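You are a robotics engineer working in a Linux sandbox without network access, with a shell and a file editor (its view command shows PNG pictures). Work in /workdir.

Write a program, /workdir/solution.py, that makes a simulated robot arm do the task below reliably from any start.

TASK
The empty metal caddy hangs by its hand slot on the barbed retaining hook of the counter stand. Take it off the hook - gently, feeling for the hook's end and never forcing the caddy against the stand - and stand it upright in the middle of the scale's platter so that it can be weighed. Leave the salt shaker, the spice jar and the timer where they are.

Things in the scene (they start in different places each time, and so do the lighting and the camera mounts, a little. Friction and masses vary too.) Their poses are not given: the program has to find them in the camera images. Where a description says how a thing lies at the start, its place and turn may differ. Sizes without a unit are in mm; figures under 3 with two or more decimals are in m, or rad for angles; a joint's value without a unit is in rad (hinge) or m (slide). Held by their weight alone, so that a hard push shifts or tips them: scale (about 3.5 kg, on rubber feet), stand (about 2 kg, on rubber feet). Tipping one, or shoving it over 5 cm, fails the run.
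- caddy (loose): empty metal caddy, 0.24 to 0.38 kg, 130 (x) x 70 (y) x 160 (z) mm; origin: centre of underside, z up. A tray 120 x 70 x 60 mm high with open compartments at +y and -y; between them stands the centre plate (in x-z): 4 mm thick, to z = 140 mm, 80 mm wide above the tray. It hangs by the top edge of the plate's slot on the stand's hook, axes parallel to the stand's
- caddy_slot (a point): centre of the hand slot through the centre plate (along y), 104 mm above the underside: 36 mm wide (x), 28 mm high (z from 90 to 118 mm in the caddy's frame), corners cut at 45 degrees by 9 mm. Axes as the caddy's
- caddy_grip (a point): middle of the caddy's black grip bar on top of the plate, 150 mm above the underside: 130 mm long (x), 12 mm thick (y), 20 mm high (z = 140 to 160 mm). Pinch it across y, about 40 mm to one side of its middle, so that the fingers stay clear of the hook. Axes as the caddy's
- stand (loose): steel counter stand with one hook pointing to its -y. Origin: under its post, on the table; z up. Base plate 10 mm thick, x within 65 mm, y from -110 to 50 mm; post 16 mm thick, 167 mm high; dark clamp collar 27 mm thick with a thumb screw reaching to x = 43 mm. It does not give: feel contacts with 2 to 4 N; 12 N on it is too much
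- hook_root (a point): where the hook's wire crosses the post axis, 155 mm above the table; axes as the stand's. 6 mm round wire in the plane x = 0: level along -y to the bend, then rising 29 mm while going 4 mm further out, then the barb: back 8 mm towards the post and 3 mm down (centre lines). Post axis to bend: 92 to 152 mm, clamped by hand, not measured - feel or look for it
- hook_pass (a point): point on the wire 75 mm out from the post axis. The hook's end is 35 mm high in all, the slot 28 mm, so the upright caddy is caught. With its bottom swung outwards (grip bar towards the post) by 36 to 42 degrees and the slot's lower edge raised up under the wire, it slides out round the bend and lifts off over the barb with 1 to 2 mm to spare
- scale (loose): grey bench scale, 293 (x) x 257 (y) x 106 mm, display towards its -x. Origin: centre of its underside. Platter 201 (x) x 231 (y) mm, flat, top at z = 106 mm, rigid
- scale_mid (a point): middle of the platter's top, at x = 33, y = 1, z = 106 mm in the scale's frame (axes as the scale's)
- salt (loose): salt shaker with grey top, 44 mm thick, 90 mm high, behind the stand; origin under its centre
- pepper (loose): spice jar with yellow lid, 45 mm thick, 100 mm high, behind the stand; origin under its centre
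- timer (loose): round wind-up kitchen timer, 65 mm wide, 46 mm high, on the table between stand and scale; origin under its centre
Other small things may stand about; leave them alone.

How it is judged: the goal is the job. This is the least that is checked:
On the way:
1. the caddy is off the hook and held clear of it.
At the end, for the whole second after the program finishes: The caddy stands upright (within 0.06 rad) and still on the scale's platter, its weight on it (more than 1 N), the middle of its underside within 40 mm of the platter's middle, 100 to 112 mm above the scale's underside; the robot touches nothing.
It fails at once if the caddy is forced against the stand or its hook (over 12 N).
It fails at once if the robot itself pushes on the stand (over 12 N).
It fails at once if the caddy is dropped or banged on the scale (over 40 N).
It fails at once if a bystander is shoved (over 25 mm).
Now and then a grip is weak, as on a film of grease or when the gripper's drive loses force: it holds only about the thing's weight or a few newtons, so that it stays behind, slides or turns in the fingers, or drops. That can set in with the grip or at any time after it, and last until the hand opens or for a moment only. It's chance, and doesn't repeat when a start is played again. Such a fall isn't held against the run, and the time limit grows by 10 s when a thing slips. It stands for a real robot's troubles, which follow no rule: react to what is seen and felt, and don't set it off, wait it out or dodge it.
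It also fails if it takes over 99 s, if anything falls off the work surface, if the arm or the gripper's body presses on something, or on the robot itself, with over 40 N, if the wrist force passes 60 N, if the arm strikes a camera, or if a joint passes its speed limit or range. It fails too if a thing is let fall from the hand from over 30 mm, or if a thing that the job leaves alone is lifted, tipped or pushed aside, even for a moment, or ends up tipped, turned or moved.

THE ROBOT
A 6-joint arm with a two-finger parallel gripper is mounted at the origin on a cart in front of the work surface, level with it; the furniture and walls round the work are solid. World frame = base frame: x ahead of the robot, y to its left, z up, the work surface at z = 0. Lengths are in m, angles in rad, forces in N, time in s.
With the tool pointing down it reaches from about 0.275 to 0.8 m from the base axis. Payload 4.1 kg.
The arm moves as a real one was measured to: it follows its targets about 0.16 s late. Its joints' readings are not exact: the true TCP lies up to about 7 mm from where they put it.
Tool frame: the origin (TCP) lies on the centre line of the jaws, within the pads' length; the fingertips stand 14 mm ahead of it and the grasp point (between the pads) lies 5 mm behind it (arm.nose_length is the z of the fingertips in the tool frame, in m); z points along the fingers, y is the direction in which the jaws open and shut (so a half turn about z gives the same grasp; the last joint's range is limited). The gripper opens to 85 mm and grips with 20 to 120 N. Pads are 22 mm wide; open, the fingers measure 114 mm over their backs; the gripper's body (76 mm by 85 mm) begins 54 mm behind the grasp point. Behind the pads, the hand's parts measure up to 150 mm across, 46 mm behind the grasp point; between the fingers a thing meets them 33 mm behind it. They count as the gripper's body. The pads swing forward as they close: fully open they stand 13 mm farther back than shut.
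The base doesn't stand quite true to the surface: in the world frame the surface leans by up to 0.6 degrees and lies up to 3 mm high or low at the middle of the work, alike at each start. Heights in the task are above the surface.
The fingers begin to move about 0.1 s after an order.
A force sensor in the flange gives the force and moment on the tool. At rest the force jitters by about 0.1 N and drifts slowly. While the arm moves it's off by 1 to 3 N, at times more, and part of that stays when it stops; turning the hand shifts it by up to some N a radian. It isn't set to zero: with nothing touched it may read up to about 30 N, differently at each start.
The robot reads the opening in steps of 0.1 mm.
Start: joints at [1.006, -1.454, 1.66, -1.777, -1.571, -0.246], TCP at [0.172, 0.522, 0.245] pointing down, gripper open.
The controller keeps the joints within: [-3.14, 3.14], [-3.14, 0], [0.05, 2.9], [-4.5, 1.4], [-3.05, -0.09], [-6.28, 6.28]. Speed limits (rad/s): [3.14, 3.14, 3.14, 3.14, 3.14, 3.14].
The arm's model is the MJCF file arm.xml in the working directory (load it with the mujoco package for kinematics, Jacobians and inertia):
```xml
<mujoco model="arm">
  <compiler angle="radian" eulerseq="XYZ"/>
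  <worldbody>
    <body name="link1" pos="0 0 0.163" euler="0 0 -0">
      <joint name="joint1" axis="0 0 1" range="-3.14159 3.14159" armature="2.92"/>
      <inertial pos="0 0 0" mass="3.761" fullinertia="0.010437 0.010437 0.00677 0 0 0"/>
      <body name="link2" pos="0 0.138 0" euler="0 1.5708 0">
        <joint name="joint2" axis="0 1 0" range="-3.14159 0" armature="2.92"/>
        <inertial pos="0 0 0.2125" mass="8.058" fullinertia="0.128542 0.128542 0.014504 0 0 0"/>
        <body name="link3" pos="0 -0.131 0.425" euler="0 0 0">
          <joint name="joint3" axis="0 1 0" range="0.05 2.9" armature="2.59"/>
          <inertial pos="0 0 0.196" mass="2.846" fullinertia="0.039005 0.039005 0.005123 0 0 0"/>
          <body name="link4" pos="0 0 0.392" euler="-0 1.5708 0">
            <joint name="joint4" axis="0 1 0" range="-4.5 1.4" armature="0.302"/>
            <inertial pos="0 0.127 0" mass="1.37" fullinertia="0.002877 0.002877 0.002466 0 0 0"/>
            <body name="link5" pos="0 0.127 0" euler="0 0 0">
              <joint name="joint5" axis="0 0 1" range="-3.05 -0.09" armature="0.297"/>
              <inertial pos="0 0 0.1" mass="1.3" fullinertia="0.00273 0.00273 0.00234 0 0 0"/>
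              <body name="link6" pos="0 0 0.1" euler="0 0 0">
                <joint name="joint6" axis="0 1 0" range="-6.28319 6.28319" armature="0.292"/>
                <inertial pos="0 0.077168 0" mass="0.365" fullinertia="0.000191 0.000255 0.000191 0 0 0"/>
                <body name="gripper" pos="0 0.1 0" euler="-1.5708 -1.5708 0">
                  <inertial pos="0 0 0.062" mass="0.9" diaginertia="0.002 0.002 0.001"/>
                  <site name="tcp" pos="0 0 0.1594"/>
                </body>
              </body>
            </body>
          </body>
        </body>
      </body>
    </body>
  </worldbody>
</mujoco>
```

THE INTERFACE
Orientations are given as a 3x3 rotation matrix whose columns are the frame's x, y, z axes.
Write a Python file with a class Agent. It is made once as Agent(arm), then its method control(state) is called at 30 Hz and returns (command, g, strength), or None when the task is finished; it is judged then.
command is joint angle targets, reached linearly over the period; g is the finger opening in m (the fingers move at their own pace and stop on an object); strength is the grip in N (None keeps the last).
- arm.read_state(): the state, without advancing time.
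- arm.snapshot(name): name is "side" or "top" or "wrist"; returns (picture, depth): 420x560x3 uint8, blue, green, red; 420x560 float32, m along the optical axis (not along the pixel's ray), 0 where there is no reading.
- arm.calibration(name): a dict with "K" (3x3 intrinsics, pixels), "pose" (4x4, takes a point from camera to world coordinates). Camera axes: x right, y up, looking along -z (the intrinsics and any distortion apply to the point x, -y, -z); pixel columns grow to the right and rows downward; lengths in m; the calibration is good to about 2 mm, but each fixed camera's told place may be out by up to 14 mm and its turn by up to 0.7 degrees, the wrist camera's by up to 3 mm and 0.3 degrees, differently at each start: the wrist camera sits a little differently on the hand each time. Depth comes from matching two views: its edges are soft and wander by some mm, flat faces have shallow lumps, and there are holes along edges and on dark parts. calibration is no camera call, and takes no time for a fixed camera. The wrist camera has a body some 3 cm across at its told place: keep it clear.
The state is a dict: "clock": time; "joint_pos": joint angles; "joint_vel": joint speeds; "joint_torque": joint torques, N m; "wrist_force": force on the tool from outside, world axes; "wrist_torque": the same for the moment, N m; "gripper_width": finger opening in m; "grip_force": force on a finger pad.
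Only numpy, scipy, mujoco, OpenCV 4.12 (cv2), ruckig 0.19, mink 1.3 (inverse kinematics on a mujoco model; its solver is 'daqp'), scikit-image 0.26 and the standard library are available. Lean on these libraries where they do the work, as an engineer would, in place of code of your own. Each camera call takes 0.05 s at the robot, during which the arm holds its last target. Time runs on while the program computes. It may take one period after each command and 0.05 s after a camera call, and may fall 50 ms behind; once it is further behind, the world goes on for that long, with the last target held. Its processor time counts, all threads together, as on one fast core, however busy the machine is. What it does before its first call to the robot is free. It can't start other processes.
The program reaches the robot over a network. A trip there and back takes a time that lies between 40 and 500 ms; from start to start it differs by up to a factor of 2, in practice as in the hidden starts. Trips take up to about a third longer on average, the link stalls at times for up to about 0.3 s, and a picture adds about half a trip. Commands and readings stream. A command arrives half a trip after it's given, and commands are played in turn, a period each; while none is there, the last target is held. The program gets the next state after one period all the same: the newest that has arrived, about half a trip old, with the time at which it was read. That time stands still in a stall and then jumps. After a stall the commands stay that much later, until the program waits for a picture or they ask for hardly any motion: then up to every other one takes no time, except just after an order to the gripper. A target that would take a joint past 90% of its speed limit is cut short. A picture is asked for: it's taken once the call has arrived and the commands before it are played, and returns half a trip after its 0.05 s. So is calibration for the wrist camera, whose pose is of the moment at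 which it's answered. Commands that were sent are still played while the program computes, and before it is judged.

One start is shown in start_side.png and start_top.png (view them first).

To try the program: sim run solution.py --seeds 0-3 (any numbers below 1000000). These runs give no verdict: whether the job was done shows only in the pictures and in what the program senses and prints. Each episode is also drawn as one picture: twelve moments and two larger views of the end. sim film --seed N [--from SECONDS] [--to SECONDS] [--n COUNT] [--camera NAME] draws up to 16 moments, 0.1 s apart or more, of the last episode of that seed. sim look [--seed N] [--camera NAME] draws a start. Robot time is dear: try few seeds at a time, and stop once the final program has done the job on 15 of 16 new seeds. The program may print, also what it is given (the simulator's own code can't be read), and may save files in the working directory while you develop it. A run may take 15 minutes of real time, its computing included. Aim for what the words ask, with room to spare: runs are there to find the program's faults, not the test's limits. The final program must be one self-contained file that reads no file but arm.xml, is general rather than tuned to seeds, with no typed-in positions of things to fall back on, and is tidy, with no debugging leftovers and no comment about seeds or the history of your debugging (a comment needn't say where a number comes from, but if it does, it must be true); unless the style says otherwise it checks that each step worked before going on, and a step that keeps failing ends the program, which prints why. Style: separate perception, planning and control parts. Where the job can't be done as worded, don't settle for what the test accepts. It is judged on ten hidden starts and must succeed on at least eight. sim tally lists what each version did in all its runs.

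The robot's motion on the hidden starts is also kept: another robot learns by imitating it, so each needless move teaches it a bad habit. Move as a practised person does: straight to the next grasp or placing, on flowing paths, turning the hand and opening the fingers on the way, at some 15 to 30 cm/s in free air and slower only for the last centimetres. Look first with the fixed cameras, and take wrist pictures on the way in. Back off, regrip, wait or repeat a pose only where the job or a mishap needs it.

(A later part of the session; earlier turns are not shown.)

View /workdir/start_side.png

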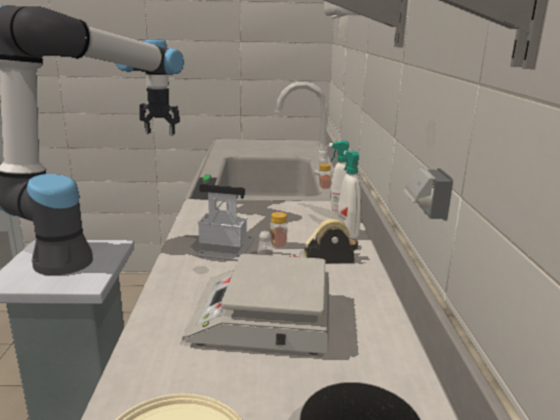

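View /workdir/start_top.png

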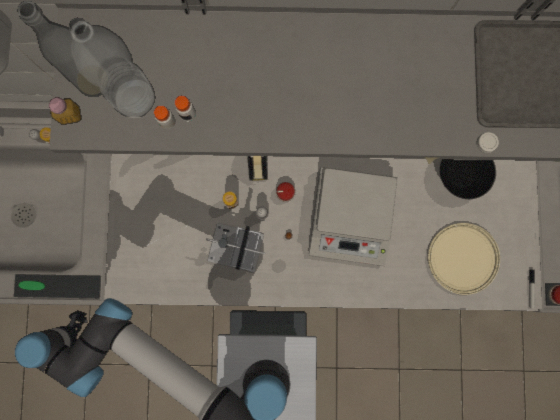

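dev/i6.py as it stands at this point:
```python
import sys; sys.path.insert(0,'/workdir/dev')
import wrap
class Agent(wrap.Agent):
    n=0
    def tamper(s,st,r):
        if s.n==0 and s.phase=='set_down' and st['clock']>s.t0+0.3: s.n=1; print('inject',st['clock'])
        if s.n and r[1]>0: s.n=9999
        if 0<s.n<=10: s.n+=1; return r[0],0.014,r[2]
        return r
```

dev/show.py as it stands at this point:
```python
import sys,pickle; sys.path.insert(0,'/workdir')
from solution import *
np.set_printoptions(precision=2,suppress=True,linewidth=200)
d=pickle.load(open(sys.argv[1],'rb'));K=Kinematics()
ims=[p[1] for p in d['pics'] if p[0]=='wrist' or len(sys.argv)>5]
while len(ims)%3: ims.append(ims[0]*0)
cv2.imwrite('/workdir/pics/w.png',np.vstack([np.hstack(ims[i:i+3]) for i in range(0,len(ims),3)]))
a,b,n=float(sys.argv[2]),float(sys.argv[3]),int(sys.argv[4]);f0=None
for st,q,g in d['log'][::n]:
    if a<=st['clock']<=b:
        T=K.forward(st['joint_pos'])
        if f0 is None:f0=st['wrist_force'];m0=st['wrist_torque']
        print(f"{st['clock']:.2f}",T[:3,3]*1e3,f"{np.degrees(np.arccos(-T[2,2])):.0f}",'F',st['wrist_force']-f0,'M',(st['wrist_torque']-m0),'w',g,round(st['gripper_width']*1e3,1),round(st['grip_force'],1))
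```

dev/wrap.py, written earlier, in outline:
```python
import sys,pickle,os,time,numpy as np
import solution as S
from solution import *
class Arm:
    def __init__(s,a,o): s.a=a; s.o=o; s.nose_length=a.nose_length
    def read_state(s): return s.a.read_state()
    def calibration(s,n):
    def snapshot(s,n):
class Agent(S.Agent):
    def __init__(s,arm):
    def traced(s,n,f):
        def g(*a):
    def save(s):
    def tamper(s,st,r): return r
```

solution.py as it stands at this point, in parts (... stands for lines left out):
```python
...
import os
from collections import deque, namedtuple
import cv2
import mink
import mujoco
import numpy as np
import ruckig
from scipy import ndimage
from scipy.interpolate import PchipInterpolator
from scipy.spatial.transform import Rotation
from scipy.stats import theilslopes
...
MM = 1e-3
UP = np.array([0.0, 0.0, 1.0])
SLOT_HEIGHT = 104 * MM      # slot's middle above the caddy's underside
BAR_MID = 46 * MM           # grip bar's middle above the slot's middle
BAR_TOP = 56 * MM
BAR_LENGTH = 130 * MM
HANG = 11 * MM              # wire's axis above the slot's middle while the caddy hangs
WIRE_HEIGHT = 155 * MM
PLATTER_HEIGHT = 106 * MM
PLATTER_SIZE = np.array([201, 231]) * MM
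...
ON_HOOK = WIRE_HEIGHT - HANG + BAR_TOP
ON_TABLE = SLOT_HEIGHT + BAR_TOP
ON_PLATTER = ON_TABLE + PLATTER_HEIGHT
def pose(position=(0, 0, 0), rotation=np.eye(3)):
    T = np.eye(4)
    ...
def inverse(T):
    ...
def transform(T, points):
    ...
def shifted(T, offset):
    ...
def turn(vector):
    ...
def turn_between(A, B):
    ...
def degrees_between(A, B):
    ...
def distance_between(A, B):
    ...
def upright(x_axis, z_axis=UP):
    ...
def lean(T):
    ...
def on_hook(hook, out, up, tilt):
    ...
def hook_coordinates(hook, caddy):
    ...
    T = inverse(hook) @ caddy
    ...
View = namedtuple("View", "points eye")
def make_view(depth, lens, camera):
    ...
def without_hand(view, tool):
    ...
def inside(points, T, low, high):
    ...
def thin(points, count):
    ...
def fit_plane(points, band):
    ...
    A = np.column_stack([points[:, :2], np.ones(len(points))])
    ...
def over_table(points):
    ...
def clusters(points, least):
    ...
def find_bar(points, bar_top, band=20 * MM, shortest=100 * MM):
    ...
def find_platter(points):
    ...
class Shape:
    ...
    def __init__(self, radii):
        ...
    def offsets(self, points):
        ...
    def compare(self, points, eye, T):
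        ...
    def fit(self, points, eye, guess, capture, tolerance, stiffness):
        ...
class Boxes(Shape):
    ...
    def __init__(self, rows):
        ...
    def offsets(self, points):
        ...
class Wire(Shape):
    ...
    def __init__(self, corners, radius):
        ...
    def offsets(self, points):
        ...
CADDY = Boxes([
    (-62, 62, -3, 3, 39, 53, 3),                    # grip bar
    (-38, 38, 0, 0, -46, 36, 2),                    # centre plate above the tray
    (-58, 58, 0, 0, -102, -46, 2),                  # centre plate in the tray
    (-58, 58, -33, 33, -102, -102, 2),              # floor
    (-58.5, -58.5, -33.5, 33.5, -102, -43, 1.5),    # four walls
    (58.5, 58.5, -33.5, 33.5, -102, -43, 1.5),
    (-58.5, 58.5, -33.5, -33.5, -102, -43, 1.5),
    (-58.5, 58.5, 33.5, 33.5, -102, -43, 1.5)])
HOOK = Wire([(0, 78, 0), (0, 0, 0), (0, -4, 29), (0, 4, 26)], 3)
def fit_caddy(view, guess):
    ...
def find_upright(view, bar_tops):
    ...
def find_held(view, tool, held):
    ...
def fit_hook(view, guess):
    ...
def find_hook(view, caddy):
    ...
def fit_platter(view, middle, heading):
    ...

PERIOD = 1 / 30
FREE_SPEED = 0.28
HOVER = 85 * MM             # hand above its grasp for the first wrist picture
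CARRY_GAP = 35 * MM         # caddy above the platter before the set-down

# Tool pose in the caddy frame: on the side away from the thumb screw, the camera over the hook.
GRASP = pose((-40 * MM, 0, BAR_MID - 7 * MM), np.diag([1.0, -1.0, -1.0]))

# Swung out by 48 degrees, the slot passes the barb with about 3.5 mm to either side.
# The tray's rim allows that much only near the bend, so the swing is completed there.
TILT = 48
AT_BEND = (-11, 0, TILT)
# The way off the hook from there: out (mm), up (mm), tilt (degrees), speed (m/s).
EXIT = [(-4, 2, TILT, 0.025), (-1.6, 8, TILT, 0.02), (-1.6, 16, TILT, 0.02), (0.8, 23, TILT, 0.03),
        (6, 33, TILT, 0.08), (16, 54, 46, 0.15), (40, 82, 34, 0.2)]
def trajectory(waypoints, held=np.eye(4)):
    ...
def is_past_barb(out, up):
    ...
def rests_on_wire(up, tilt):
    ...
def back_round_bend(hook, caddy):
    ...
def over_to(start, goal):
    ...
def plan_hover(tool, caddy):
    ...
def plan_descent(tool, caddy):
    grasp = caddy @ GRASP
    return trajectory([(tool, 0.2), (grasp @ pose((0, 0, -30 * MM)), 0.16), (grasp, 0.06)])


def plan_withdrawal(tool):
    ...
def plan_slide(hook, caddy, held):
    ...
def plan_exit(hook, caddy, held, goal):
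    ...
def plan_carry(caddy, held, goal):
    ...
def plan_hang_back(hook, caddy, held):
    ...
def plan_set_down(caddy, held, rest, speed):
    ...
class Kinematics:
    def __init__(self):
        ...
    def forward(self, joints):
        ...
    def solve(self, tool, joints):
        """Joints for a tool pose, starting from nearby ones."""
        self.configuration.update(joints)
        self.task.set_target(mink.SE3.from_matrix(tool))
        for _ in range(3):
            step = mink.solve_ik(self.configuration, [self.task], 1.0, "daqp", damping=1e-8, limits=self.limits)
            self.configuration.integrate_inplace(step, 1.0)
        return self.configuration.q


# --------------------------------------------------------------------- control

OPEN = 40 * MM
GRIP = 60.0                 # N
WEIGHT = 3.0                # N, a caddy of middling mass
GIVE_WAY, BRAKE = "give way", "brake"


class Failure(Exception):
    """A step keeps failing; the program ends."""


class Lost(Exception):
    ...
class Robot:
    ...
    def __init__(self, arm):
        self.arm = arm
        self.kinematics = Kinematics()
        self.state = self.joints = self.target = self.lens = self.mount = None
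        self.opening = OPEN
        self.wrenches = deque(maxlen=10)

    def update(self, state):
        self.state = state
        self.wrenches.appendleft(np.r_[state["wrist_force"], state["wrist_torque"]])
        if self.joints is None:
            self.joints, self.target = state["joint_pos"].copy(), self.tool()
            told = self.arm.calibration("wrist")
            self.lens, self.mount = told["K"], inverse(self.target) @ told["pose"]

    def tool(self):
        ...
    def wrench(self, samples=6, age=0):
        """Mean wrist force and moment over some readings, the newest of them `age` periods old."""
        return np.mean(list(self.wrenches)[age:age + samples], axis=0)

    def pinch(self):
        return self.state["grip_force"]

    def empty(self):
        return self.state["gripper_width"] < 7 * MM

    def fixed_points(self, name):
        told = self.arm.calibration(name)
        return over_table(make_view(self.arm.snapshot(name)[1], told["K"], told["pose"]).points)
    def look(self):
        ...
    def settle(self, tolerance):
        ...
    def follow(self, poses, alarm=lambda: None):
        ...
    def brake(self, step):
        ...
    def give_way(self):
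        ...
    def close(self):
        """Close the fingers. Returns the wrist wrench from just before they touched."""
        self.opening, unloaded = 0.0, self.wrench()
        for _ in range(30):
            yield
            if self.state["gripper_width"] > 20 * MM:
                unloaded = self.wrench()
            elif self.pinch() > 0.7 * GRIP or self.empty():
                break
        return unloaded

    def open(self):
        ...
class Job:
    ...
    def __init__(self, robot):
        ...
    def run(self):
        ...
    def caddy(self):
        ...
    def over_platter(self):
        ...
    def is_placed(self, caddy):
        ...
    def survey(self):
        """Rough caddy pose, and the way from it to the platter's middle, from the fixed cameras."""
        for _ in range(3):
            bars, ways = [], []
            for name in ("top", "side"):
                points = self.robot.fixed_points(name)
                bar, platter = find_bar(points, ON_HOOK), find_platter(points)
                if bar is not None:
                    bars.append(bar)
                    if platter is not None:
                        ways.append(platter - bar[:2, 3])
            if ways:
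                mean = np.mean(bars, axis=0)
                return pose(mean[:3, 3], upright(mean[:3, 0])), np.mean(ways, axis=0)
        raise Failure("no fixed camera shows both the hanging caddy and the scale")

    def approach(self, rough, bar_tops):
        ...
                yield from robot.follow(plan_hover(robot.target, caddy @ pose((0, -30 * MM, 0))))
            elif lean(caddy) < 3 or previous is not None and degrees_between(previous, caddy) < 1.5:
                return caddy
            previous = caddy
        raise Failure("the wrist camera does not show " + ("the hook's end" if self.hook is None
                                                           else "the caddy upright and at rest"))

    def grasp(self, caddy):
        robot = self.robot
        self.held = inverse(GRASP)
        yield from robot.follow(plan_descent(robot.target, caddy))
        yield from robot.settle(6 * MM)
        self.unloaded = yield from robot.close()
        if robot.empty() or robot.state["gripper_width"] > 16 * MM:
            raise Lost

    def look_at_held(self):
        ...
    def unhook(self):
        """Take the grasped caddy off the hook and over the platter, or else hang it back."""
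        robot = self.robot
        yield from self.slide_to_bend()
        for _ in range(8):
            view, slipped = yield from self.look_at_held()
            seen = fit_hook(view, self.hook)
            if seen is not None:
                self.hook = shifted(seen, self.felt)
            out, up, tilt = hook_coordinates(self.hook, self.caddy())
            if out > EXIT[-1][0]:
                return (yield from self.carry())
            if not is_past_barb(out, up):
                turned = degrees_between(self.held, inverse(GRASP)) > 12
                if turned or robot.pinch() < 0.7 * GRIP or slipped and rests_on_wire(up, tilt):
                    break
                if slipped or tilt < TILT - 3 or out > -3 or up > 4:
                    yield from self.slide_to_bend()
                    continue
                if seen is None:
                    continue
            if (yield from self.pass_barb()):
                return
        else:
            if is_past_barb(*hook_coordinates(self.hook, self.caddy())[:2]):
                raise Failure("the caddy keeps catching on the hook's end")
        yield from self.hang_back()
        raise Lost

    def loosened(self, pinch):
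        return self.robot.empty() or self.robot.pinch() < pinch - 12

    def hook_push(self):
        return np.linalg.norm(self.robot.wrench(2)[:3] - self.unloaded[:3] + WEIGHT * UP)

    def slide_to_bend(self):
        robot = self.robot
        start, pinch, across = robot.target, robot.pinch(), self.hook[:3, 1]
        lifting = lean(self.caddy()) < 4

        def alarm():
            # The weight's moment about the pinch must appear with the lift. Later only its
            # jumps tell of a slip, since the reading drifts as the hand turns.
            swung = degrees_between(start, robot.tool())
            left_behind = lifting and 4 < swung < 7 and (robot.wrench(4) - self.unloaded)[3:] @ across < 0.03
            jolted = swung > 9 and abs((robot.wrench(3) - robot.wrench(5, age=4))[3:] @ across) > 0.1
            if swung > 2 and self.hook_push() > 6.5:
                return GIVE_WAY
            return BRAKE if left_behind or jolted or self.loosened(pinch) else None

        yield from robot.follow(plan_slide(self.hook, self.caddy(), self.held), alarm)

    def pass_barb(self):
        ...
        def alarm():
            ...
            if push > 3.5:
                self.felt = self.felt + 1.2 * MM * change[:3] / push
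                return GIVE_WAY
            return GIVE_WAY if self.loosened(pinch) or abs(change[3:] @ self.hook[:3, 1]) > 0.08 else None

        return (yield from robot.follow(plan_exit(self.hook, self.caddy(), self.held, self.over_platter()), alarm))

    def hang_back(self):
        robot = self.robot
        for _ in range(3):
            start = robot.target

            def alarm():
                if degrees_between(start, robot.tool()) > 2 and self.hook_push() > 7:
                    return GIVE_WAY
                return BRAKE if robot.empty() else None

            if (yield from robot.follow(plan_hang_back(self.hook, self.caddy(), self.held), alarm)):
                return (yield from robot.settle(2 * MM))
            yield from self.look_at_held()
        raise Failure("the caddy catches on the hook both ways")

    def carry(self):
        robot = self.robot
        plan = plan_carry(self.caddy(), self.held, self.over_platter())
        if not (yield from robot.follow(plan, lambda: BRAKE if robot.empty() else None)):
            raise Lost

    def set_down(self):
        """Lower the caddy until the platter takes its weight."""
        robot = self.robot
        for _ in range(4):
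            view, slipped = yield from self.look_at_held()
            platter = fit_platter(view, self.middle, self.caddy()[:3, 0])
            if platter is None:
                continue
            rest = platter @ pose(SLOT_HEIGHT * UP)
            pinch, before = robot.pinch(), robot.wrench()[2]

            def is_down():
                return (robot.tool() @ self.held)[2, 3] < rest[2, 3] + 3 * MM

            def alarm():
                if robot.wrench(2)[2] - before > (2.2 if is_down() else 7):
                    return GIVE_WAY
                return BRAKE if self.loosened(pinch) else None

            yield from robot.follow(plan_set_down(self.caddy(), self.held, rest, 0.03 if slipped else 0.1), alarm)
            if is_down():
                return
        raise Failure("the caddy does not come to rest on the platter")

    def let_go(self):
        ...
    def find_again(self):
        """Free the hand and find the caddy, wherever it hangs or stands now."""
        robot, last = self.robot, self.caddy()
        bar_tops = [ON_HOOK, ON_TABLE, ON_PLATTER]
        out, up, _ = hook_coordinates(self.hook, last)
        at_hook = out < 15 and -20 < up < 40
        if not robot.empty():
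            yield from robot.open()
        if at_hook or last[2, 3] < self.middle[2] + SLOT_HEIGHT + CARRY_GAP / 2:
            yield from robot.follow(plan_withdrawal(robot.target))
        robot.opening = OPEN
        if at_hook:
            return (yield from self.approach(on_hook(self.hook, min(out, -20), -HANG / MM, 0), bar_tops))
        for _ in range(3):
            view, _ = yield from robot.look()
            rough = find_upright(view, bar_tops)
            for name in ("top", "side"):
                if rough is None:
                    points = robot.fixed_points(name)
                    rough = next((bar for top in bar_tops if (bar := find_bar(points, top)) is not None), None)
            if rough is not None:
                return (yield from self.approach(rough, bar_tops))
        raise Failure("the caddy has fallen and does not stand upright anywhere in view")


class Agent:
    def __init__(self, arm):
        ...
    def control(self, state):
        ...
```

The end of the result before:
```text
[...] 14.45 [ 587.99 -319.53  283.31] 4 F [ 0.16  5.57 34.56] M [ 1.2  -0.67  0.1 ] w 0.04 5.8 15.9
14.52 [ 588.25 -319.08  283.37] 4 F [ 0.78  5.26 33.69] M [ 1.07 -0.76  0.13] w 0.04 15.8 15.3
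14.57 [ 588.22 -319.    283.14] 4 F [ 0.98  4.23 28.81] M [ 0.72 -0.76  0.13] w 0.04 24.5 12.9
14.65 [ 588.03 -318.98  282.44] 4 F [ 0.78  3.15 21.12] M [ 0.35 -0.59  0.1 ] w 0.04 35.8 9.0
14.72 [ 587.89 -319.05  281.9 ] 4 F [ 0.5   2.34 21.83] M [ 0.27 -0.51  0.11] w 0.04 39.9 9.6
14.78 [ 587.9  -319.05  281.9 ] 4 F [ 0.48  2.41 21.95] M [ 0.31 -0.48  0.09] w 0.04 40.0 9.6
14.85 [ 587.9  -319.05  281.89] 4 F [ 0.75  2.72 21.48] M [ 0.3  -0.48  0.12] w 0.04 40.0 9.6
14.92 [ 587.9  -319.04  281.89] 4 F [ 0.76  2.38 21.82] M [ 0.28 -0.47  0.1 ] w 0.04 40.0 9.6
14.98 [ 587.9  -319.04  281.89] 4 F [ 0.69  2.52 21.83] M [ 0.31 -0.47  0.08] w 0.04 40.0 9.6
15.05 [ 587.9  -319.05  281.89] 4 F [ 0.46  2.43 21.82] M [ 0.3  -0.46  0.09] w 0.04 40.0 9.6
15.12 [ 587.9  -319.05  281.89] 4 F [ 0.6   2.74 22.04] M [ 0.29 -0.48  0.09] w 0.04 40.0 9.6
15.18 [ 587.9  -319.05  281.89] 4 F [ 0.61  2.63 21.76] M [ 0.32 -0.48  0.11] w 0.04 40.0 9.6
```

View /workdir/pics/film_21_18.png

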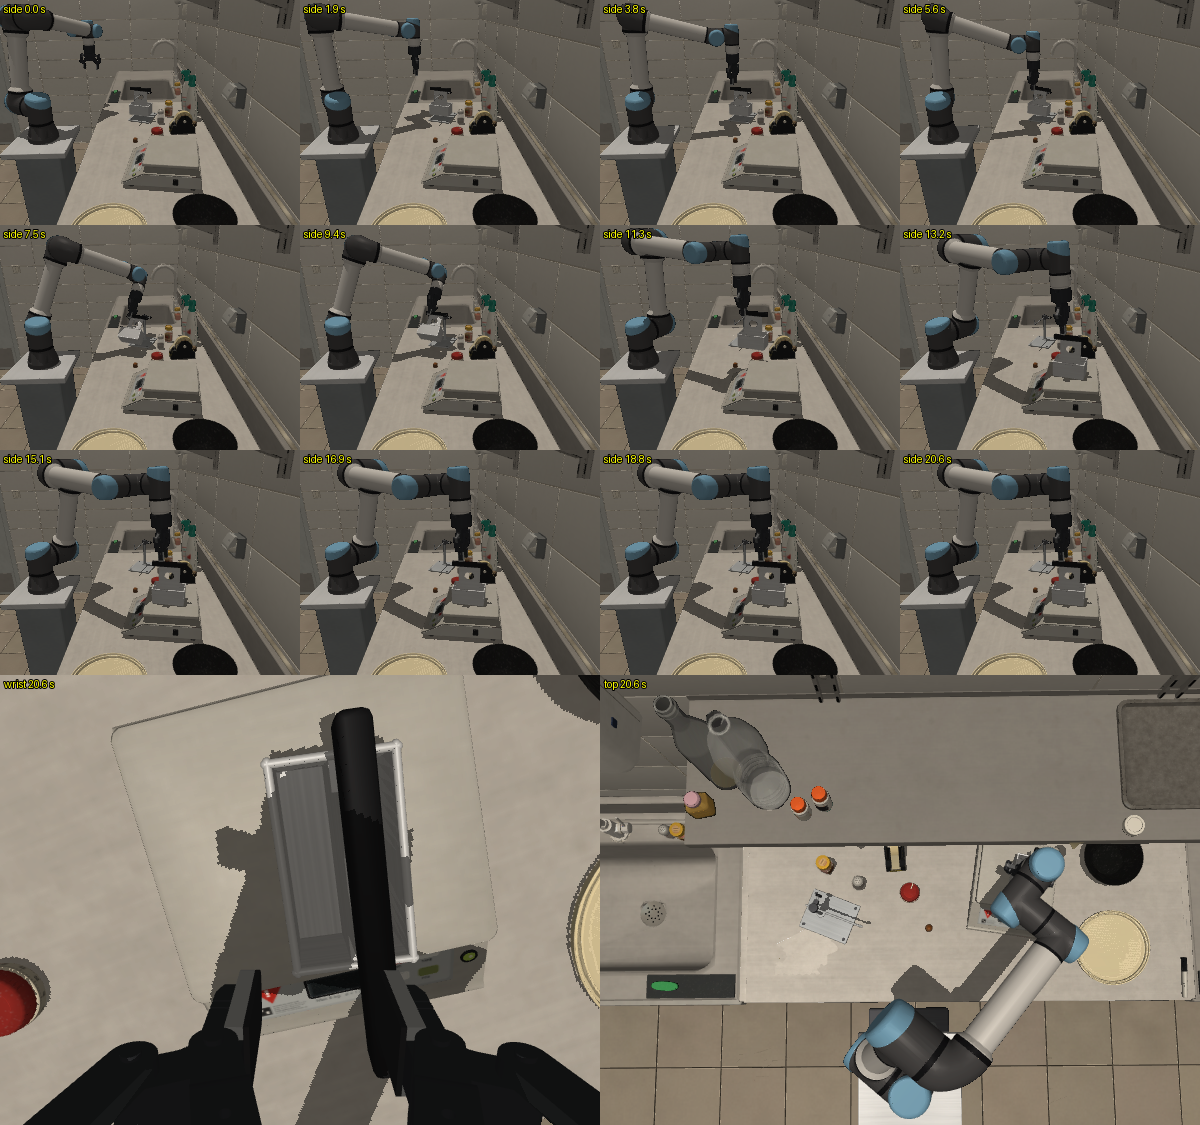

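```bash
cd /workdir/dev; python - <<'E'
import sys,pickle,glob; sys.path.insert(0,'/workdir')
from solution import *
np.set_printoptions(precision=3,suppress=True,linewidth=200)
K=Kinematics()
for f in sorted(glob.glob('data/r_*')):
    d=pickle.load(open(f,'rb'));L=[l[0] for l in d['log']]
    i0=next(i for i,s in enumerate(L) if s['grip_force']>40)+18; L=L[i0:i0+45]
    Z=np.array([K.forward(s['joint_pos'])[:3,2] for s in L]);M=np.array([s['wrist_torque'] for s in L])
    G=-np.cross(Z,UP);G-=G.mean(0);M-=M.mean(0);k=(G*M).sum()/(G*G).sum();print(f,round(k,2),np.ptp(M-k*G,axis=0))
E
cd ..; python - <<'E'
s=open('solution.py').read()
s=s.replace('''        self.wrenches.appendleft(np.r_[state["wrist_force"], state["wrist_torque"]])
''','''        sag = HAND_MOMENT * np.cross(UP, self.tool()[:3, 2])
        self.wrenches.appendleft(np.r_[state["wrist_force"], state["wrist_torque"] - sag])
'''.replace("sag","gravity"))
s=s.replace('''GIVE_WAY, BRAKE = "give''','''HAND_MOMENT = 2.6           # N m at the wrist from the weight of the loaded hand, held level
GIVE_WAY, BRAKE = "give''')
s=s.replace('''                if robot.wrench(2)[2] - before > (2.2 if is_down() else 7):
                    return GIVE_WAY
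                return BRAKE if self.loosened(pinch) else None
''','''                borne = robot.wrench(2)[2] - before > (2.2 if is_down() else 7)
                return GIVE_WAY if borne or self.loosened(pinch) else None
''').replace("0.03 if slipped else 0.1)","0.03 if slipped else 0.08)")
a=s.index("        at_hook = out < 15"); b=s.index("        for _ in range(3):\n            view, _ = yield from robot.look()\n            rough")
s=s[:a]+'''        if not robot.empty():
            yield from robot.open()
        if out < 15 and -20 < up < 40:
            yield from robot.follow(plan_withdrawal(robot.target))
            robot.opening = OPEN
            return (yield from self.approach(on_hook(self.hook, min(out, -20), -HANG / MM, 0), bar_tops))
        robot.opening = OPEN
        last[2, 3] = self.middle[2] + SLOT_HEIGHT
        yield from robot.follow(plan_hover(robot.target, last))
'''+s[b:]
s=s.replace('''            if rough is not None:
                return (yield from self.approach(rough, bar_tops))
''','''            if rough is not None:
                return (yield from self.approach(rough, bar_tops))
''')
open('solution.py','w').write(s)
E
sim run dev/i6.py --seeds 18-18; sim run dev/wrap.py --seeds 19-19;  sim run dev/wrap.py --seeds 14-14
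```

```text
data/r_16147_1480.pkl 2.67 [0.048 0.052 0.056]
data/r_16464_1559.pkl 2.78 [0.054 0.072 0.072]
data/r_16467_1555.pkl 2.89 [0.079 0.147 0.05 ]
data/r_16469_1553.pkl 2.55 [0.037 0.058 0.037]
data/r_16582_1558.pkl 2.48 [0.113 0.103 0.053]
data/r_16796_1701.pkl 3.74 [0.154 0.113 0.123]
data/r_16798_1703.pkl 2.94 [0.046 0.057 0.076]
data/r_16814_1709.pkl 2.79 [0.046 0.052 0.083]
data/r_16845_1739.pkl 2.2 [0.108 0.143 0.081]
data/r_16845_1742.pkl 2.59 [0.078 0.283 0.624]
data/r_16852_1707.pkl 2.64 [0.067 0.116 0.062]
data/r_17327_1928.pkl 2.42 [1.483 0.308 0.274]
data/r_17419_1947.pkl 1.73 [0.854 0.543 0.532]
data/r_17495_1968.pkl 3.38 [0.188 0.118 0.347]
data/r_17567_1987.pkl 2.14 [0.059 0.115 0.082]
data/r_17726_2065.pkl 2.75 [0.082 0.066 0.144]
data/r_17824_2084.pkl 2.18 [0.069 0.086 0.068]
data/r_17894_2106.pkl 2.63 [0.052 0.065 0.053]
data/r_17958_2128.pkl 2.92 [0.042 0.347 0.063]
seed 18: ran (24.66 s, 0.25 s of it while the program computed)
  peaks (forces smoothed over 0.04 s; joint_speed as a share of its limit): {'wrist_N': 3.73, 'joint_speed': 0.28}
  printed:
    0.00 approach [0.5  0.21 0.15] [-87.58 -11.09  -0.37] 0.6
    3.08 grasp
    4.60 slide_to_bend
    6.47 look_at_held [-6.78 -0.65 -7.86] [ 0.24  8.1  -0.26] True
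    6.83 hang_back [-1.81 -5.35 47.69] felt [0. 0. 0.]
    9.00 find_again
    10.10 approach [0.48 0.16 0.15] [-24.25 -12.08  -0.25] 2.6
    11.29 grasp
    12.84 slide_to_bend
    14.70 look_at_held [-0.94 -0.51 -0.48] [0.34 3.67 0.06] True
    14.98 slide_to_bend
    15.73 look_at_held [-0.9  -0.41 -0.51] [0.26 3.75 0.04] False
    15.97 pass_barb [-11.36  -0.23  48.07] felt [0. 0. 0.]
    20.23 look_at_held [-0.92 -0.71 -0.61] [0.11 3.8  0.16] False
    inject 20.7667
    21.00 give_way [373.17  89.23   0.15] felt [0. 0. 0.]
    21.13 look_at_held [-16.64  -2.   -30.52] [ 0.44  3.31 -0.85] True
    21.45 give_way [374.59  58.01  -0.22] felt [0. 0. 0.]
    21.58 let_go [-12.89   4.12   1.22] 0.59
    Done: the caddy stands upright in the middle of the platter.
    /workdir/dev/data/r_18143_2225.pkl
seed 18 drawn, picture: /workdir/pics/film_24_18.png
1 run
seed 19: ran (16.22 s)
  peaks (forces smoothed over 0.04 s; joint_speed as a share of its limit): {'wrist_N': 4.39, 'joint_speed': 0.32}
  printed:
    0.00 approach [0.51 0.25 0.15] [-49.75 -11.13  -0.37] 0.5
    2.68 grasp
    4.08 slide_to_bend
    4.42 brake [-49.59 -10.65  -0.2 ] felt [0. 0. 0.]
    4.58 look_at_held [-2.94  1.15 -4.01] [-0.09  3.77 -0.25] True
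    4.97 slide_to_bend
    6.88 look_at_held [-3.    1.47 -4.01] [ 0.22  3.65 -0.09] False
    7.07 pass_barb [-11.6   -0.12  47.38] felt [0. 0. 0.]
    11.10 look_at_held [-2.99  1.2  -3.97] [-0.11  3.86 -0.33] False
    13.28 give_way [371.7   54.07  -0.25] felt [0. 0. 0.]
    13.42 let_go [-0.1 -0.1 -1.3] 0.61
    Done: the caddy stands upright in the middle of the platter.
    /workdir/dev/data/r_18201_2252.pkl
seed 19 drawn, picture: /workdir/pics/film_25_19.png
1 run
seed 14: ran (16.01 s, 0.05 s of it while the program computed)
  peaks (forces smoothed over 0.04 s; joint_speed as a share of its limit): {'wrist_N': 3.7, 'joint_speed': 0.27}
  printed:
    0.00 approach [0.57 0.23 0.15] [-69.37 -11.31   0.04] 0.5
    2.88 grasp
    4.28 slide_to_bend
    4.55 brake [-69.41 -11.19   0.06] felt [0. 0. 0.]
    4.72 look_at_held [-0.86 -0.98 -2.96] [0.08 1.98 0.09] False
    5.10 slide_to_bend
    6.93 look_at_held [-0.79 -0.7  -2.96] [0.21 1.92 0.04] False
    7.15 pass_barb [-10.66  -1.68  47.69] felt [0. 0. 0.]
    11.00 look_at_held [-0.86 -1.1  -3.  ] [ 0.18  1.95 -0.09] False
    13.08 give_way [394.22  53.48   0.01] felt [0. 0. 0.]
    13.22 let_go [-0.44 -0.35  0.15] 0.49
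    Done: the caddy stands upright in the middle of the platter.
    /workdir/dev/data/r_18249_2274.pkl
seed 14 drawn, picture: /workdir/pics/film_26_14.png
1 run
```

```bash
cd /workdir/dev; python show.py data/r_18143_2225.pkl 4.55 6.4 1; echo; python show.py data/r_18201_2252.pkl 4.25 4.8 1; echo; python show.py data/r_18249_2274.pkl 4.45 4.9 1; python - <<'E'
import sys,pickle,glob; sys.path.insert(0,'/workdir')
from solution import *
np.set_printoptions(precision=1,suppress=True,linewidth=200)
K=Kinematics()
for f in sorted(glob.glob('data/r_*')):
    d=pickle.load(open(f,'rb'));c=d['cal']['wrist'];mount=inverse(K.forward(d['log'][0][0]['joint_pos']))@c['pose']
    W=[p for p in d['pics'] if p[0]=='wrist']
    P=make_view(W[0][2],c['K'],mount).points*1e3
    h=P[(P[:,2]<20)&(P[:,2]>-15)&(abs(P[:,0])<20)&(abs(abs(P[:,1])-22)<8)]
    L=[l[0] for l in d['log']];i0=next(i for i,s in enumerate(L) if s['grip_force']>40)
    print(f,'tip z',np.percentile(h[:,2],99).round(1),'x',np.percentile(h[h[:,2]>0,0],90).round(1),'y',((np.median(h[h[:,1]>0,1])+np.median(h[h[:,1]<0,1]))/2).round(1),'minF',round(min(s['grip_force'] for s in L[i0+2:i0+22])), round(L[i0+4]['gripper_width']*1e3,2))
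E
```

```text
4.57 [463.21 228.9  188.3 ] 1 F [0. 0. 0.] M [0. 0. 0.] w 0.0 15.5 0.0
4.60 [463.23 228.95 188.3 ] 1 F [1.59 3.77 1.5 ] M [ 0.92 -0.39 -0.09] w 0.0 11.0 57.9
4.63 [463.26 228.88 188.35] 1 F [ 0.08 -0.56  1.12] M [-0.23  0.04 -0.04] w 0.0 11.0 60.8
4.67 [463.27 228.89 188.36] 1 F [0.29 0.46 1.13] M [-0.01 -0.04 -0.02] w 0.0 11.0 60.8
4.70 [463.28 228.9  188.36] 1 F [0.57 0.13 1.07] M [-0.02 -0.05 -0.01] w 0.0 11.0 60.8
4.73 [463.28 228.91 188.36] 1 F [0.33 0.   0.74] M [-0.02 -0.05 -0.01] w 0.0 11.0 60.8
4.77 [463.27 228.9  188.36] 1 F [0.34 0.1  0.82] M [-0.03 -0.06 -0.01] w 0.0 11.0 60.8
4.80 [463.28 228.9  188.36] 1 F [0.27 0.31 1.09] M [-0.03 -0.05 -0.02] w 0.0 11.0 60.8
4.83 [463.28 228.9  188.37] 1 F [0.45 0.25 0.79] M [-0.03 -0.07 -0.03] w 0.0 11.0 60.7
4.87 [463.26 228.9  188.39] 1 F [0.32 0.04 0.66] M [-0.03 -0.08 -0.02] w 0.0 11.0 60.7
4.89 [463.22 228.92 188.43] 1 F [1.07 0.26 0.25] M [-0.   -0.09 -0.02] w 0.0 11.0 60.7
4.93 [463.22 228.9  188.57] 1 F [ 0.63  0.35 -0.8 ] M [ 0.03 -0.06 -0.01] w 0.0 11.0 60.6
4.97 [463.17 228.86 188.79] 1 F [ 0.55 -0.11 -2.13] M [ 0.04  0.04 -0.01] w 0.0 11.0 60.4
5.00 [463.09 228.82 189.14] 0 F [ 0.4  -0.08 -3.53] M [ 0.03  0.14 -0.03] w 0.0 11.0 60.3
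5.03 [463.06 228.76 189.73] 0 F [ 0.08 -0.26 -3.94] M [ 0.03  0.07 -0.01] w 0.0 11.0 60.3
5.07 [463.07 228.69 190.55] 0 F [-0.19 -0.57 -3.64] M [ 0.04  0.09 -0.01] w 0.0 11.0 60.3
5.10 [463.12 228.6  191.57] 1 F [-0.47 -0.47 -3.15] M [0.04 0.08 0.01] w 0.0 11.0 60.3
5.13 [463.16 228.48 192.62] 1 F [-0.36 -0.58 -2.38] M [ 0.05  0.05 -0.  ] w 0.0 11.0 60.3
5.17 [463.18 228.31 193.53] 1 F [ 0.01 -0.8  -2.1 ] M [ 0.1   0.04 -0.01] w 0.0 11.0 60.3
5.20 [463.13 228.07 194.41] 2 F [ 0.76 -1.11 -2.54] M [ 0.11  0.03 -0.01] w 0.0 11.0 60.3
5.23 [463.02 227.76 195.16] 3 F [ 1.26 -0.88 -3.04] M [ 0.12  0.01 -0.03] w 0.0 11.0 60.3
5.27 [462.86 227.36 195.81] 3 F [ 1.13 -1.1  -2.68] M [ 0.15  0.02 -0.04] w 0.0 11.0 60.3
5.30 [462.65 226.87 196.38] 4 F [ 0.85 -0.52 -2.84] M [ 0.18 -0.   -0.03] w 0.0 11.0 60.3
5.33 [462.39 226.27 196.86] 5 F [ 0.62 -0.84 -2.86] M [ 0.21 -0.01 -0.02] w 0.0 11.0 60.3
5.37 [462.08 225.57 197.27] 6 F [ 0.67 -0.51 -2.68] M [ 0.22 -0.02 -0.01] w 0.0 11.0 60.2
5.40 [461.74 224.79 197.61] 7 F [ 0.74  0.03 -2.97] M [ 0.25 -0.04 -0.03] w 0.0 11.0 60.2
5.43 [461.35 223.91 197.87] 8 F [ 0.19 -0.5  -3.14] M [ 0.29 -0.05 -0.03] w 0.0 11.0 60.2
5.47 [460.95 222.97 198.04] 9 F [ 0.15 -0.17 -3.42] M [ 0.34 -0.07 -0.02] w 0.0 11.0 60.2
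5.50 [460.51 221.98 198.14] 10 F [ 0.92 -0.54 -3.14] M [ 0.39 -0.08 -0.01] w 0.0 11.0 60.2
5.53 [460.07 220.96 198.15] 11 F [ 0.67 -0.06 -2.57] M [ 0.43 -0.1  -0.03] w 0.0 11.0 60.2
5.57 [459.62 219.93 198.09] 13 F [ 1.46 -0.3  -2.75] M [ 0.45 -0.14 -0.02] w 0.0 11.0 60.2
5.60 [459.16 218.87 197.97] 14 F [ 0.76 -0.23 -2.78] M [ 0.52 -0.13 -0.01] w 0.0 11.0 60.2
5.63 [458.7  217.81 197.82] 15 F [-0.24 -0.01 -4.09] M [ 0.55 -0.17 -0.  ] w 0.0 11.0 60.2
5.67 [458.24 216.72 197.62] 16 F [ 0.59 -0.98 -3.  ] M [ 0.59 -0.16 -0.01] w 0.0 11.0 60.2
5.70 [457.76 215.64 197.39] 18 F [ 1.02 -1.57 -3.08] M [ 0.63 -0.2  -0.01] w 0.0 11.0 60.2
5.73 [457.29 214.53 197.15] 19 F [ 0.69 -1.47 -3.22] M [ 0.68 -0.21 -0.01] w 0.0 11.0 60.3
5.77 [456.81 213.41 196.88] 20 F [ 0.52 -1.02 -3.38] M [ 0.71 -0.25  0.  ] w 0.0 11.0 60.3
5.80 [456.33 212.29 196.59] 21 F [-0.52 -0.91 -3.75] M [ 0.76 -0.24  0.03] w 0.0 11.0 60.3
5.83 [455.84 211.15 196.27] 23 F [-0.2  -0.27 -2.79] M [ 0.79 -0.27  0.  ] w 0.0 11.0 60.3
5.87 [455.35 209.99 195.95] 24 F [-0.53 -0.21 -3.45] M [ 0.84 -0.29  0.02] w 0.0 11.0 60.3
5.90 [454.85 208.83 195.6 ] 25 F [-0.43 -0.43 -3.54] M [ 0.88 -0.3   0.03] w 0.0 11.0 60.3
5.93 [454.35 207.65 195.23] 26 F [-0.02 -1.34 -3.25] M [ 0.91 -0.33  0.02] w 0.0 11.0 60.3
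5.97 [453.84 206.45 194.85] 28 F [-0.53 -0.87 -2.83] M [ 0.96 -0.33  0.02] w 0.0 11.0 60.3
6.00 [453.32 205.25 194.44] 29 F [-0.14 -0.95 -2.82] M [ 1.01 -0.35  0.01] w 0.0 11.0 60.3
6.03 [452.79 204.03 194.02] 30 F [ 0.53 -0.63 -3.52] M [ 1.02 -0.38  0.01] w 0.0 11.0 60.3
6.07 [452.27 202.79 193.58] 32 F [-0.1  -1.56 -3.29] M [ 1.08 -0.39  0.02] w 0.0 11.0 60.3
6.10 [451.73 201.54 193.12] 33 F [-0.9  -0.38 -3.53] M [ 1.09 -0.41  0.02] w 0.0 11.0 60.3
6.13 [451.19 200.27 192.65] 34 F [-0.33 -1.91 -3.52] M [ 1.15 -0.43  0.01] w 0.0 11.0 60.3
6.17 [450.64 198.98 192.15] 35 F [-0.53 -1.   -4.31] M [ 1.16 -0.44  0.02] w 0.0 11.0 60.3
6.20 [450.09 197.67 191.64] 37 F [ 0.16 -1.2  -4.44] M [ 1.22 -0.46  0.04] w 0.0 11.0 60.3
6.23 [449.52 196.36 191.11] 38 F [ 0.27 -1.22 -4.87] M [ 1.23 -0.48  0.02] w 0.0 11.0 60.3
6.27 [448.95 195.03 190.58] 39 F [ 0.05 -0.83 -3.62] M [ 1.3  -0.49  0.03] w 0.0 11.0 60.3
6.30 [448.39 193.73 190.03] 40 F [-0.15 -1.47 -3.37] M [ 1.31 -0.5   0.03] w 0.0 11.0 60.3
6.33 [447.86 192.46 189.48] 42 F [-1.29 -1.23 -3.24] M [ 1.37 -0.5   0.02] w 0.0 11.0 60.3
6.37 [447.35 191.24 188.95] 43 F [-0.88 -2.29 -3.92] M [ 1.39 -0.52  0.03] w 0.0 11.0 60.4
6.40 [446.88 190.13 188.46] 44 F [-0.4  -2.02 -3.25] M [ 1.42 -0.54  0.03] w 0.0 11.0 60.4

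4.25 [475.91 274.07 186.7 ] 0 F [0. 0. 0.] M [0. 0. 0.] w 0.0 11.0 60.8
4.28 [475.89 274.07 186.7 ] 0 F [-0.57 -0.13 -0.6 ] M [-0.02  0.06 -0.02] w 0.0 11.0 60.7
4.32 [475.86 274.09 186.72] 0 F [-0.18 -0.19 -0.45] M [ 0.    0.05 -0.01] w 0.0 11.0 60.7
4.35 [475.82 274.12 186.77] 0 F [-0.26 -0.12 -0.94] M [ 0.02  0.04 -0.02] w 0.0 11.0 60.6
4.38 [475.82 274.11 186.9 ] 0 F [ 0.17  0.26 -2.49] M [ 0.08 -0.03  0.  ] w 0.0 11.0 60.4
4.42 [475.79 274.1  187.13] 0 F [ 0.72 -0.04 -2.69] M [ 0.05 -0.04  0.01] w 0.0 11.3 44.4
4.44 [475.78 274.12 187.43] 0 F [ 0.16  0.43 -2.25] M [ 0.03 -0.02  0.01] w 0.0 11.3 40.8
4.48 [475.77 274.16 188.2 ] 0 F [ 0.61  0.57 -3.05] M [ 0.02 -0.04  0.  ] w 0.0 11.4 39.4
4.52 [475.79 274.22 189.06] 0 F [ 0.27 -0.07 -3.18] M [ 0.02 -0.04 -0.  ] w 0.0 11.4 39.0
4.55 [475.83 274.3  190.07] 1 F [ 0.17  0.05 -2.64] M [ 0.04 -0.04 -0.  ] w 0.0 11.4 38.8
4.58 [475.86 274.41 191.14] 1 F [-0.61  0.69 -4.16] M [0.41 0.38 0.  ] w 0.0 10.9 64.2
4.62 [475.82 274.54 192.1 ] 1 F [ 1.32  0.06 -4.34] M [ 0.06 -0.06 -0.02] w 0.0 10.9 64.2
4.65 [475.88 274.62 193.06] 2 F [ 1.02 -0.16 -4.84] M [ 0.27  0.14 -0.01] w 0.0 10.9 64.2
4.68 [475.91 274.72 193.9 ] 2 F [ 1.45 -0.41 -4.63] M [ 0.15  0.01 -0.02] w 0.0 10.9 64.2
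4.72 [475.95 274.8  194.61] 2 F [ 0.61 -0.54 -4.38] M [ 0.25  0.06 -0.  ] w 0.0 10.9 64.2
4.75 [475.96 274.87 195.16] 3 F [-0.06 -0.32 -3.99] M [ 0.23  0.02 -0.  ] w 0.0 10.9 64.2
4.78 [475.97 274.92 195.57] 3 F [ 0.18 -0.28 -4.66] M [0.26 0.02 0.  ] w 0.0 10.9 64.2

4.45 [533.5  228.14 186.96] 1 F [0. 0. 0.] M [0. 0. 0.] w 0.0 11.1 60.8
4.48 [533.48 228.17 186.94] 1 F [ 0.19 -0.2  -0.67] M [ 0.02  0.02 -0.  ] w 0.0 11.1 60.8
4.52 [533.46 228.18 186.96] 1 F [ 0.36  0.21 -0.21] M [ 0.06  0.02 -0.01] w 0.0 11.1 60.8
4.55 [533.4  228.19 186.99] 0 F [ 0.5   0.21 -1.82] M [0.08 0.01 0.01] w 0.0 11.8 17.7
4.58 [533.4  228.16 187.11] 0 F [ 0.53  0.01 -1.32] M [0.07 0.   0.01] w 0.0 11.9 7.7
4.62 [533.41 228.13 187.4 ] 0 F [ 0.09 -0.12 -1.79] M [ 0.09 -0.01 -0.  ] w 0.0 12.0 5.7
4.65 [533.4  228.11 187.85] 0 F [ 0.41  0.33 -2.06] M [ 0.11 -0.02  0.01] w 0.0 12.0 5.2
4.68 [533.39 228.08 188.51] 1 F [ 0.13 -0.19 -2.01] M [0.11 0.01 0.01] w 0.0 12.0 5.1
4.72 [533.4  228.05 189.36] 1 F [ 0.72  0.2  -2.15] M [0.1  0.01 0.01] w 0.0 12.0 5.0
4.75 [533.41 228.03 190.32] 1 F [-0.   -0.04 -3.43] M [-0.01  0.21 -0.01] w 0.0 11.0 63.8
4.78 [533.34 227.99 191.18] 1 F [ 0.19  0.09 -4.03] M [ 0.01  0.08 -0.01] w 0.0 11.0 63.8
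4.82 [533.34 227.97 192.02] 1 F [ 0.18  0.24 -4.78] M [ 0.03  0.15 -0.  ] w 0.0 11.0 63.8
4.85 [533.35 227.97 192.79] 1 F [ 0.52 -0.24 -3.98] M [ 0.04  0.11 -0.01] w 0.0 11.0 63.8
4.88 [533.35 227.97 193.39] 1 F [ 0.47  0.14 -4.5 ] M [ 0.04  0.12 -0.02] w 0.0 11.0 63.8
data/r_16147_1480.pkl tip z 6.7 x 8.0 y -0.9 minF 60 11.13
data/r_16464_1559.pkl tip z 7.5 x 7.6 y -0.7 minF 60 11.13
data/r_16467_1555.pkl tip z 6.6 x 10.2 y -0.7 minF 60 11.02
data/r_16469_1553.pkl tip z 5.7 x 9.7 y -1.7 minF 60 11.02
data/r_16582_1558.pkl tip z 7.6 x 8.6 y -1.9 minF 60 11.13
data/r_16796_1701.pkl tip z 5.1 x 11.4 y -1.0 minF 60 11.02
data/r_16798_1703.pkl tip z 6.0 x 10.0 y -0.3 minF 59 11.02
data/r_16814_1709.pkl tip z 4.6 x 10.8 y -2.7 minF 60 11.02
data/r_16845_1739.pkl tip z 5.2 x 8.8 y -1.3 minF 60 11.02
data/r_16845_1742.pkl tip z 5.7 x 12.0 y -1.3 minF 60 11.02
data/r_16852_1707.pkl tip z 6.6 x 9.2 y -1.0 minF 37 11.13
data/r_17327_1928.pkl tip z 5.2 x 10.6 y -1.3 minF 60 11.02
data/r_17419_1947.pkl tip z 8.4 x 10.9 y -1.2 minF 60 11.13
data/r_17495_1968.pkl tip z 7.5 x 12.3 y -0.8 minF 60 11.13
data/r_17567_1987.pkl tip z 5.1 x 10.5 y -0.4 minF 60 11.02
data/r_17726_2065.pkl tip z 6.0 x 10.3 y -1.4 minF 60 11.02
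data/r_17824_2084.pkl tip z 4.3 x 8.8 y -0.9 minF 21 11.02
data/r_17894_2106.pkl tip z 5.7 x 9.7 y -1.8 minF 10 11.02
data/r_17958_2128.pkl tip z 6.6 x 10.3 y -1.1 minF 60 11.02
data/r_18143_2225.pkl tip z 4.3 x 8.8 y -0.9 minF 60 11.02
data/r_18201_2252.pkl tip z 5.7 x 9.7 y -1.8 minF 39 11.02
data/r_18249_2274.pkl tip z 6.6 x 9.2 y -1.0 minF 5 11.13
```

```bash
cd /workdir; cat > dev/g1.py <<'E'
import sys; sys.path.insert(0,'/workdir/dev')
import wrap, solution as S, numpy as np
S.GRASP[:3,3]=(-.036,0,S.BAR_MID-.010); S.GRIP=80.
class Agent(wrap.Agent):
    def control(s,st):
        if s.phase in('pass_barb','hang_back'):
            L=[l[0] for l in s.o['log']];i0=next(i for i,x in enumerate(L) if x['grip_force']>50); print('min pad force',min(x['grip_force'] for x in L[i0+2:])); return None
        return super().control(st)
E
sim run dev/g1.py --seeds 18-19; sim run dev/g1.py --seeds 14-14
```

```text
seed 18: ran (8.23 s)
  peaks (forces smoothed over 0.04 s; joint_speed as a share of its limit): {'wrist_N': 2.81, 'joint_speed': 0.18}
  printed:
    0.00 approach [0.5  0.21 0.15] [-87.22 -11.08  -0.41] 0.7
    3.08 grasp
    4.55 slide_to_bend
    6.42 look_at_held [ 0.31 -0.38 -0.53] [0.32 0.19 0.05] False
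    6.78 pass_barb [-7.82 -0.79 47.64] felt [0. 0. 0.]
    min pad force 79.38795447349548
seed 19: ran (7.62 s, 0.05 s of it while the program computed)
  peaks (forces smoothed over 0.04 s; joint_speed as a share of its limit): {'wrist_N': 3.35, 'joint_speed': 0.28}
  printed:
    0.00 approach [0.51 0.25 0.15] [-49.89 -11.18  -0.4 ] 0.5
    2.68 grasp
    4.08 slide_to_bend
    5.95 look_at_held [-0.16  1.48 -0.45] [-0.1   0.27 -0.26] False
    6.14 pass_barb [-10.99  -1.41  47.89] felt [0. 0. 0.]
    min pad force 77.79700756072998
seed 18 drawn, picture: /workdir/pics/film_28_18.png
seed 19 drawn, picture: /workdir/pics/film_28_19.png
2 run
seed 14: ran (7.92 s, 0.1 s of it while the program computed)
  peaks (forces smoothed over 0.04 s; joint_speed as a share of its limit): {'wrist_N': 2.67, 'joint_speed': 0.2}
  printed:
    0.00 approach [0.57 0.23 0.15] [-68.8  -11.35   0.11] 0.6
    2.88 grasp
    4.33 slide_to_bend
    6.20 look_at_held [-0.15 -0.59 -0.23] [ 0.45 -0.03  0.13] False
    6.45 pass_barb [-9.68 -1.69 47.41] felt [0. 0. 0.]
    min pad force 78.31350088119507
seed 14 drawn, picture: /workdir/pics/film_29_14.png
1 run
```

```bash
cd /workdir; python - <<'E'
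s=open('solution.py').read()
s=s.replace("(-40 * MM, 0, BAR_MID - 7 * MM)","(-36 * MM, 0, BAR_MID - 10 * MM)").replace("GRIP = 60.0 ","GRIP = 80.0 ")
s=s.replace("pose((0, 0, -30 * MM)), 0.16)","pose((0, 0, -35 * MM)), 0.16)")
s=s.replace('''        self.unloaded = yield from robot.close()
        if robot.empty() or robot.state["gripper_width"] > 16 * MM:
            raise Lost
''','''        for _ in range(3):
            self.unloaded = yield from robot.close()
            if robot.empty() or robot.state["gripper_width"] > 16 * MM:
                break
            if robot.is_firm():
                return
            yield from robot.open()
        raise Lost
''')
s=s.replace('''    def empty(self):''','''    def is_firm(self):
        return self.pinch() > 0.7 * GRIP

    def empty(self):''')
s=s.replace("elif self.pinch() > 0.7 * GRIP or self.empty():","elif self.is_firm() or self.empty():").replace("robot.pinch() < 0.7 * GRIP","not robot.is_firm()")
s=s.replace('''self.wrench()
        for _ in range(30):''','''self.wrench()
        for _ in range(40):''')
s=s.replace("for _ in range(8):","for _ in range(6):")
s=s.replace('''    def loosened(self, pinch):
''','''    def loosened(self, pinch):
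        """Whether the pads have lost the caddy, or much of the force `pinch` that they had."""
''').replace('''    def hook_push(self):
''','''    def hook_push(self):
        """Size of the force on the held caddy other than its weight."""
''').replace('''    def slide_to_bend(self):
''','''    def slide_to_bend(self):
        """Bring the caddy to the bend, swung up; stops short on a push or a slip."""
''').replace('''    def hang_back(self):
''','''    def hang_back(self):
        """Return the caddy to the wire so that it can be released without a fall."""
''').replace('''    def carry(self):
''','''    def carry(self):
        """Take a caddy that is clear of the hook over the platter."""
''').replace('''    def grasp(self, caddy):
''','''    def grasp(self, caddy):
        """Descend and pinch the bar, again if the pinch is weak."""
''').replace('''    def update(self, state):
''','''    def update(self, state):
        """Take in a state; the first one also gives the start pose and the wrist camera's mount."""
''')
open('solution.py','w').write(s)
E
mk(){ cat > dev/$1.py <<E
import sys; sys.path.insert(0,'/workdir/dev')
import wrap
class Agent(wrap.Agent):
    n=0
    def tamper(s,st,r):
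        if s.n==0 and s.phase=='$2' and st['clock']>s.t0+$3: s.n=1; print('inject',st['clock'])
        if s.n and r[1]>0: s.n=9999
        if 0<s.n<=$4: s.n+=1; return r[0],$5,r[2]
        return r
E
}
mk i9 pass_barb 2.5 999 0.01196; mk i10 slide_to_bend 0.05 999 0.01197
sim run dev/i9.py --seeds 21-21; sim run dev/i10.py --seeds 22-22
```

```text
seed 21: ran (13.27 s, 0.05 s of it while the program computed)
  peaks (forces smoothed over 0.04 s; joint_speed as a share of its limit): {'wrist_N': 4.11, 'joint_speed': 0.33}
  printed:
    0.00 approach [0.43 0.23 0.15] [-64.8  -11.18  -0.17] 0.2
    2.37 grasp
    3.82 slide_to_bend
    5.67 look_at_held [ 0.14  0.13 -0.62] [0.14 0.2  0.27] False
    5.83 pass_barb [-8.95 -1.03 47.58] felt [0. 0. 0.]
    5.85 give_way [-8.86 -1.01 47.65] felt [0. 0. 0.]
    5.98 look_at_held [-1.9  -0.09 -3.85] [0.6  3.31 0.07] True
    6.14 slide_to_bend
    6.83 look_at_held [-1.89  0.16 -3.85] [0.41 3.31 0.23] False
    6.98 pass_barb [-10.88  -0.79  48.16] felt [0. 0. 0.]
    inject 9.5167
    Stopped: the caddy cannot be made out in the hand.
    /workdir/dev/data/r_18518_2425.pkl
seed 21 drawn, picture: /workdir/pics/film_30_21.png
1 run
seed 22: ran (22.77 s, 0.15 s of it while the program computed)
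  peaks (forces smoothed over 0.04 s; joint_speed as a share of its limit): {'wrist_N': 3.95, 'joint_speed': 0.34}
  printed:
    0.00 approach [0.57 0.16 0.15] [-58.73 -11.58   0.24] 0.3
    3.12 grasp
    4.61 slide_to_bend
    inject 4.675
    5.14 brake [-58.68 -11.33   0.29] felt [0. 0. 0.]
    5.31 look_at_held [-10.08  -0.46  -8.12] [ 0.07 11.86  0.14] True
    5.93 hang_back [-49.38  -8.82   8.77] felt [0. 0. 0.]
    7.18 find_again
    8.25 approach [0.57 0.15 0.15] [-48.67 -12.58   0.35] 6.4
    9.34 grasp
    10.81 slide_to_bend
    12.84 look_at_held [-1.25 -0.05 -0.11] [0.16 4.92 0.23] True
    13.03 slide_to_bend
    13.82 look_at_held [-1.22 -0.19 -0.08] [0.35 4.93 0.29] False
    14.01 pass_barb [-10.96  -0.29  47.79] felt [0. 0. 0.]
    17.71 look_at_held [-1.28 -0.4  -0.16] [0.02 5.   0.09] False
    19.78 give_way [371.27  52.75   0.16] felt [0. 0. 0.]
    19.92 let_go [-0.27  0.25 -0.43] 0.56
    Done: the caddy stands upright in the middle of the platter.
    /workdir/dev/data/r_18585_2446.pkl
seed 22 drawn, picture: /workdir/pics/film_31_22.png
1 run
```

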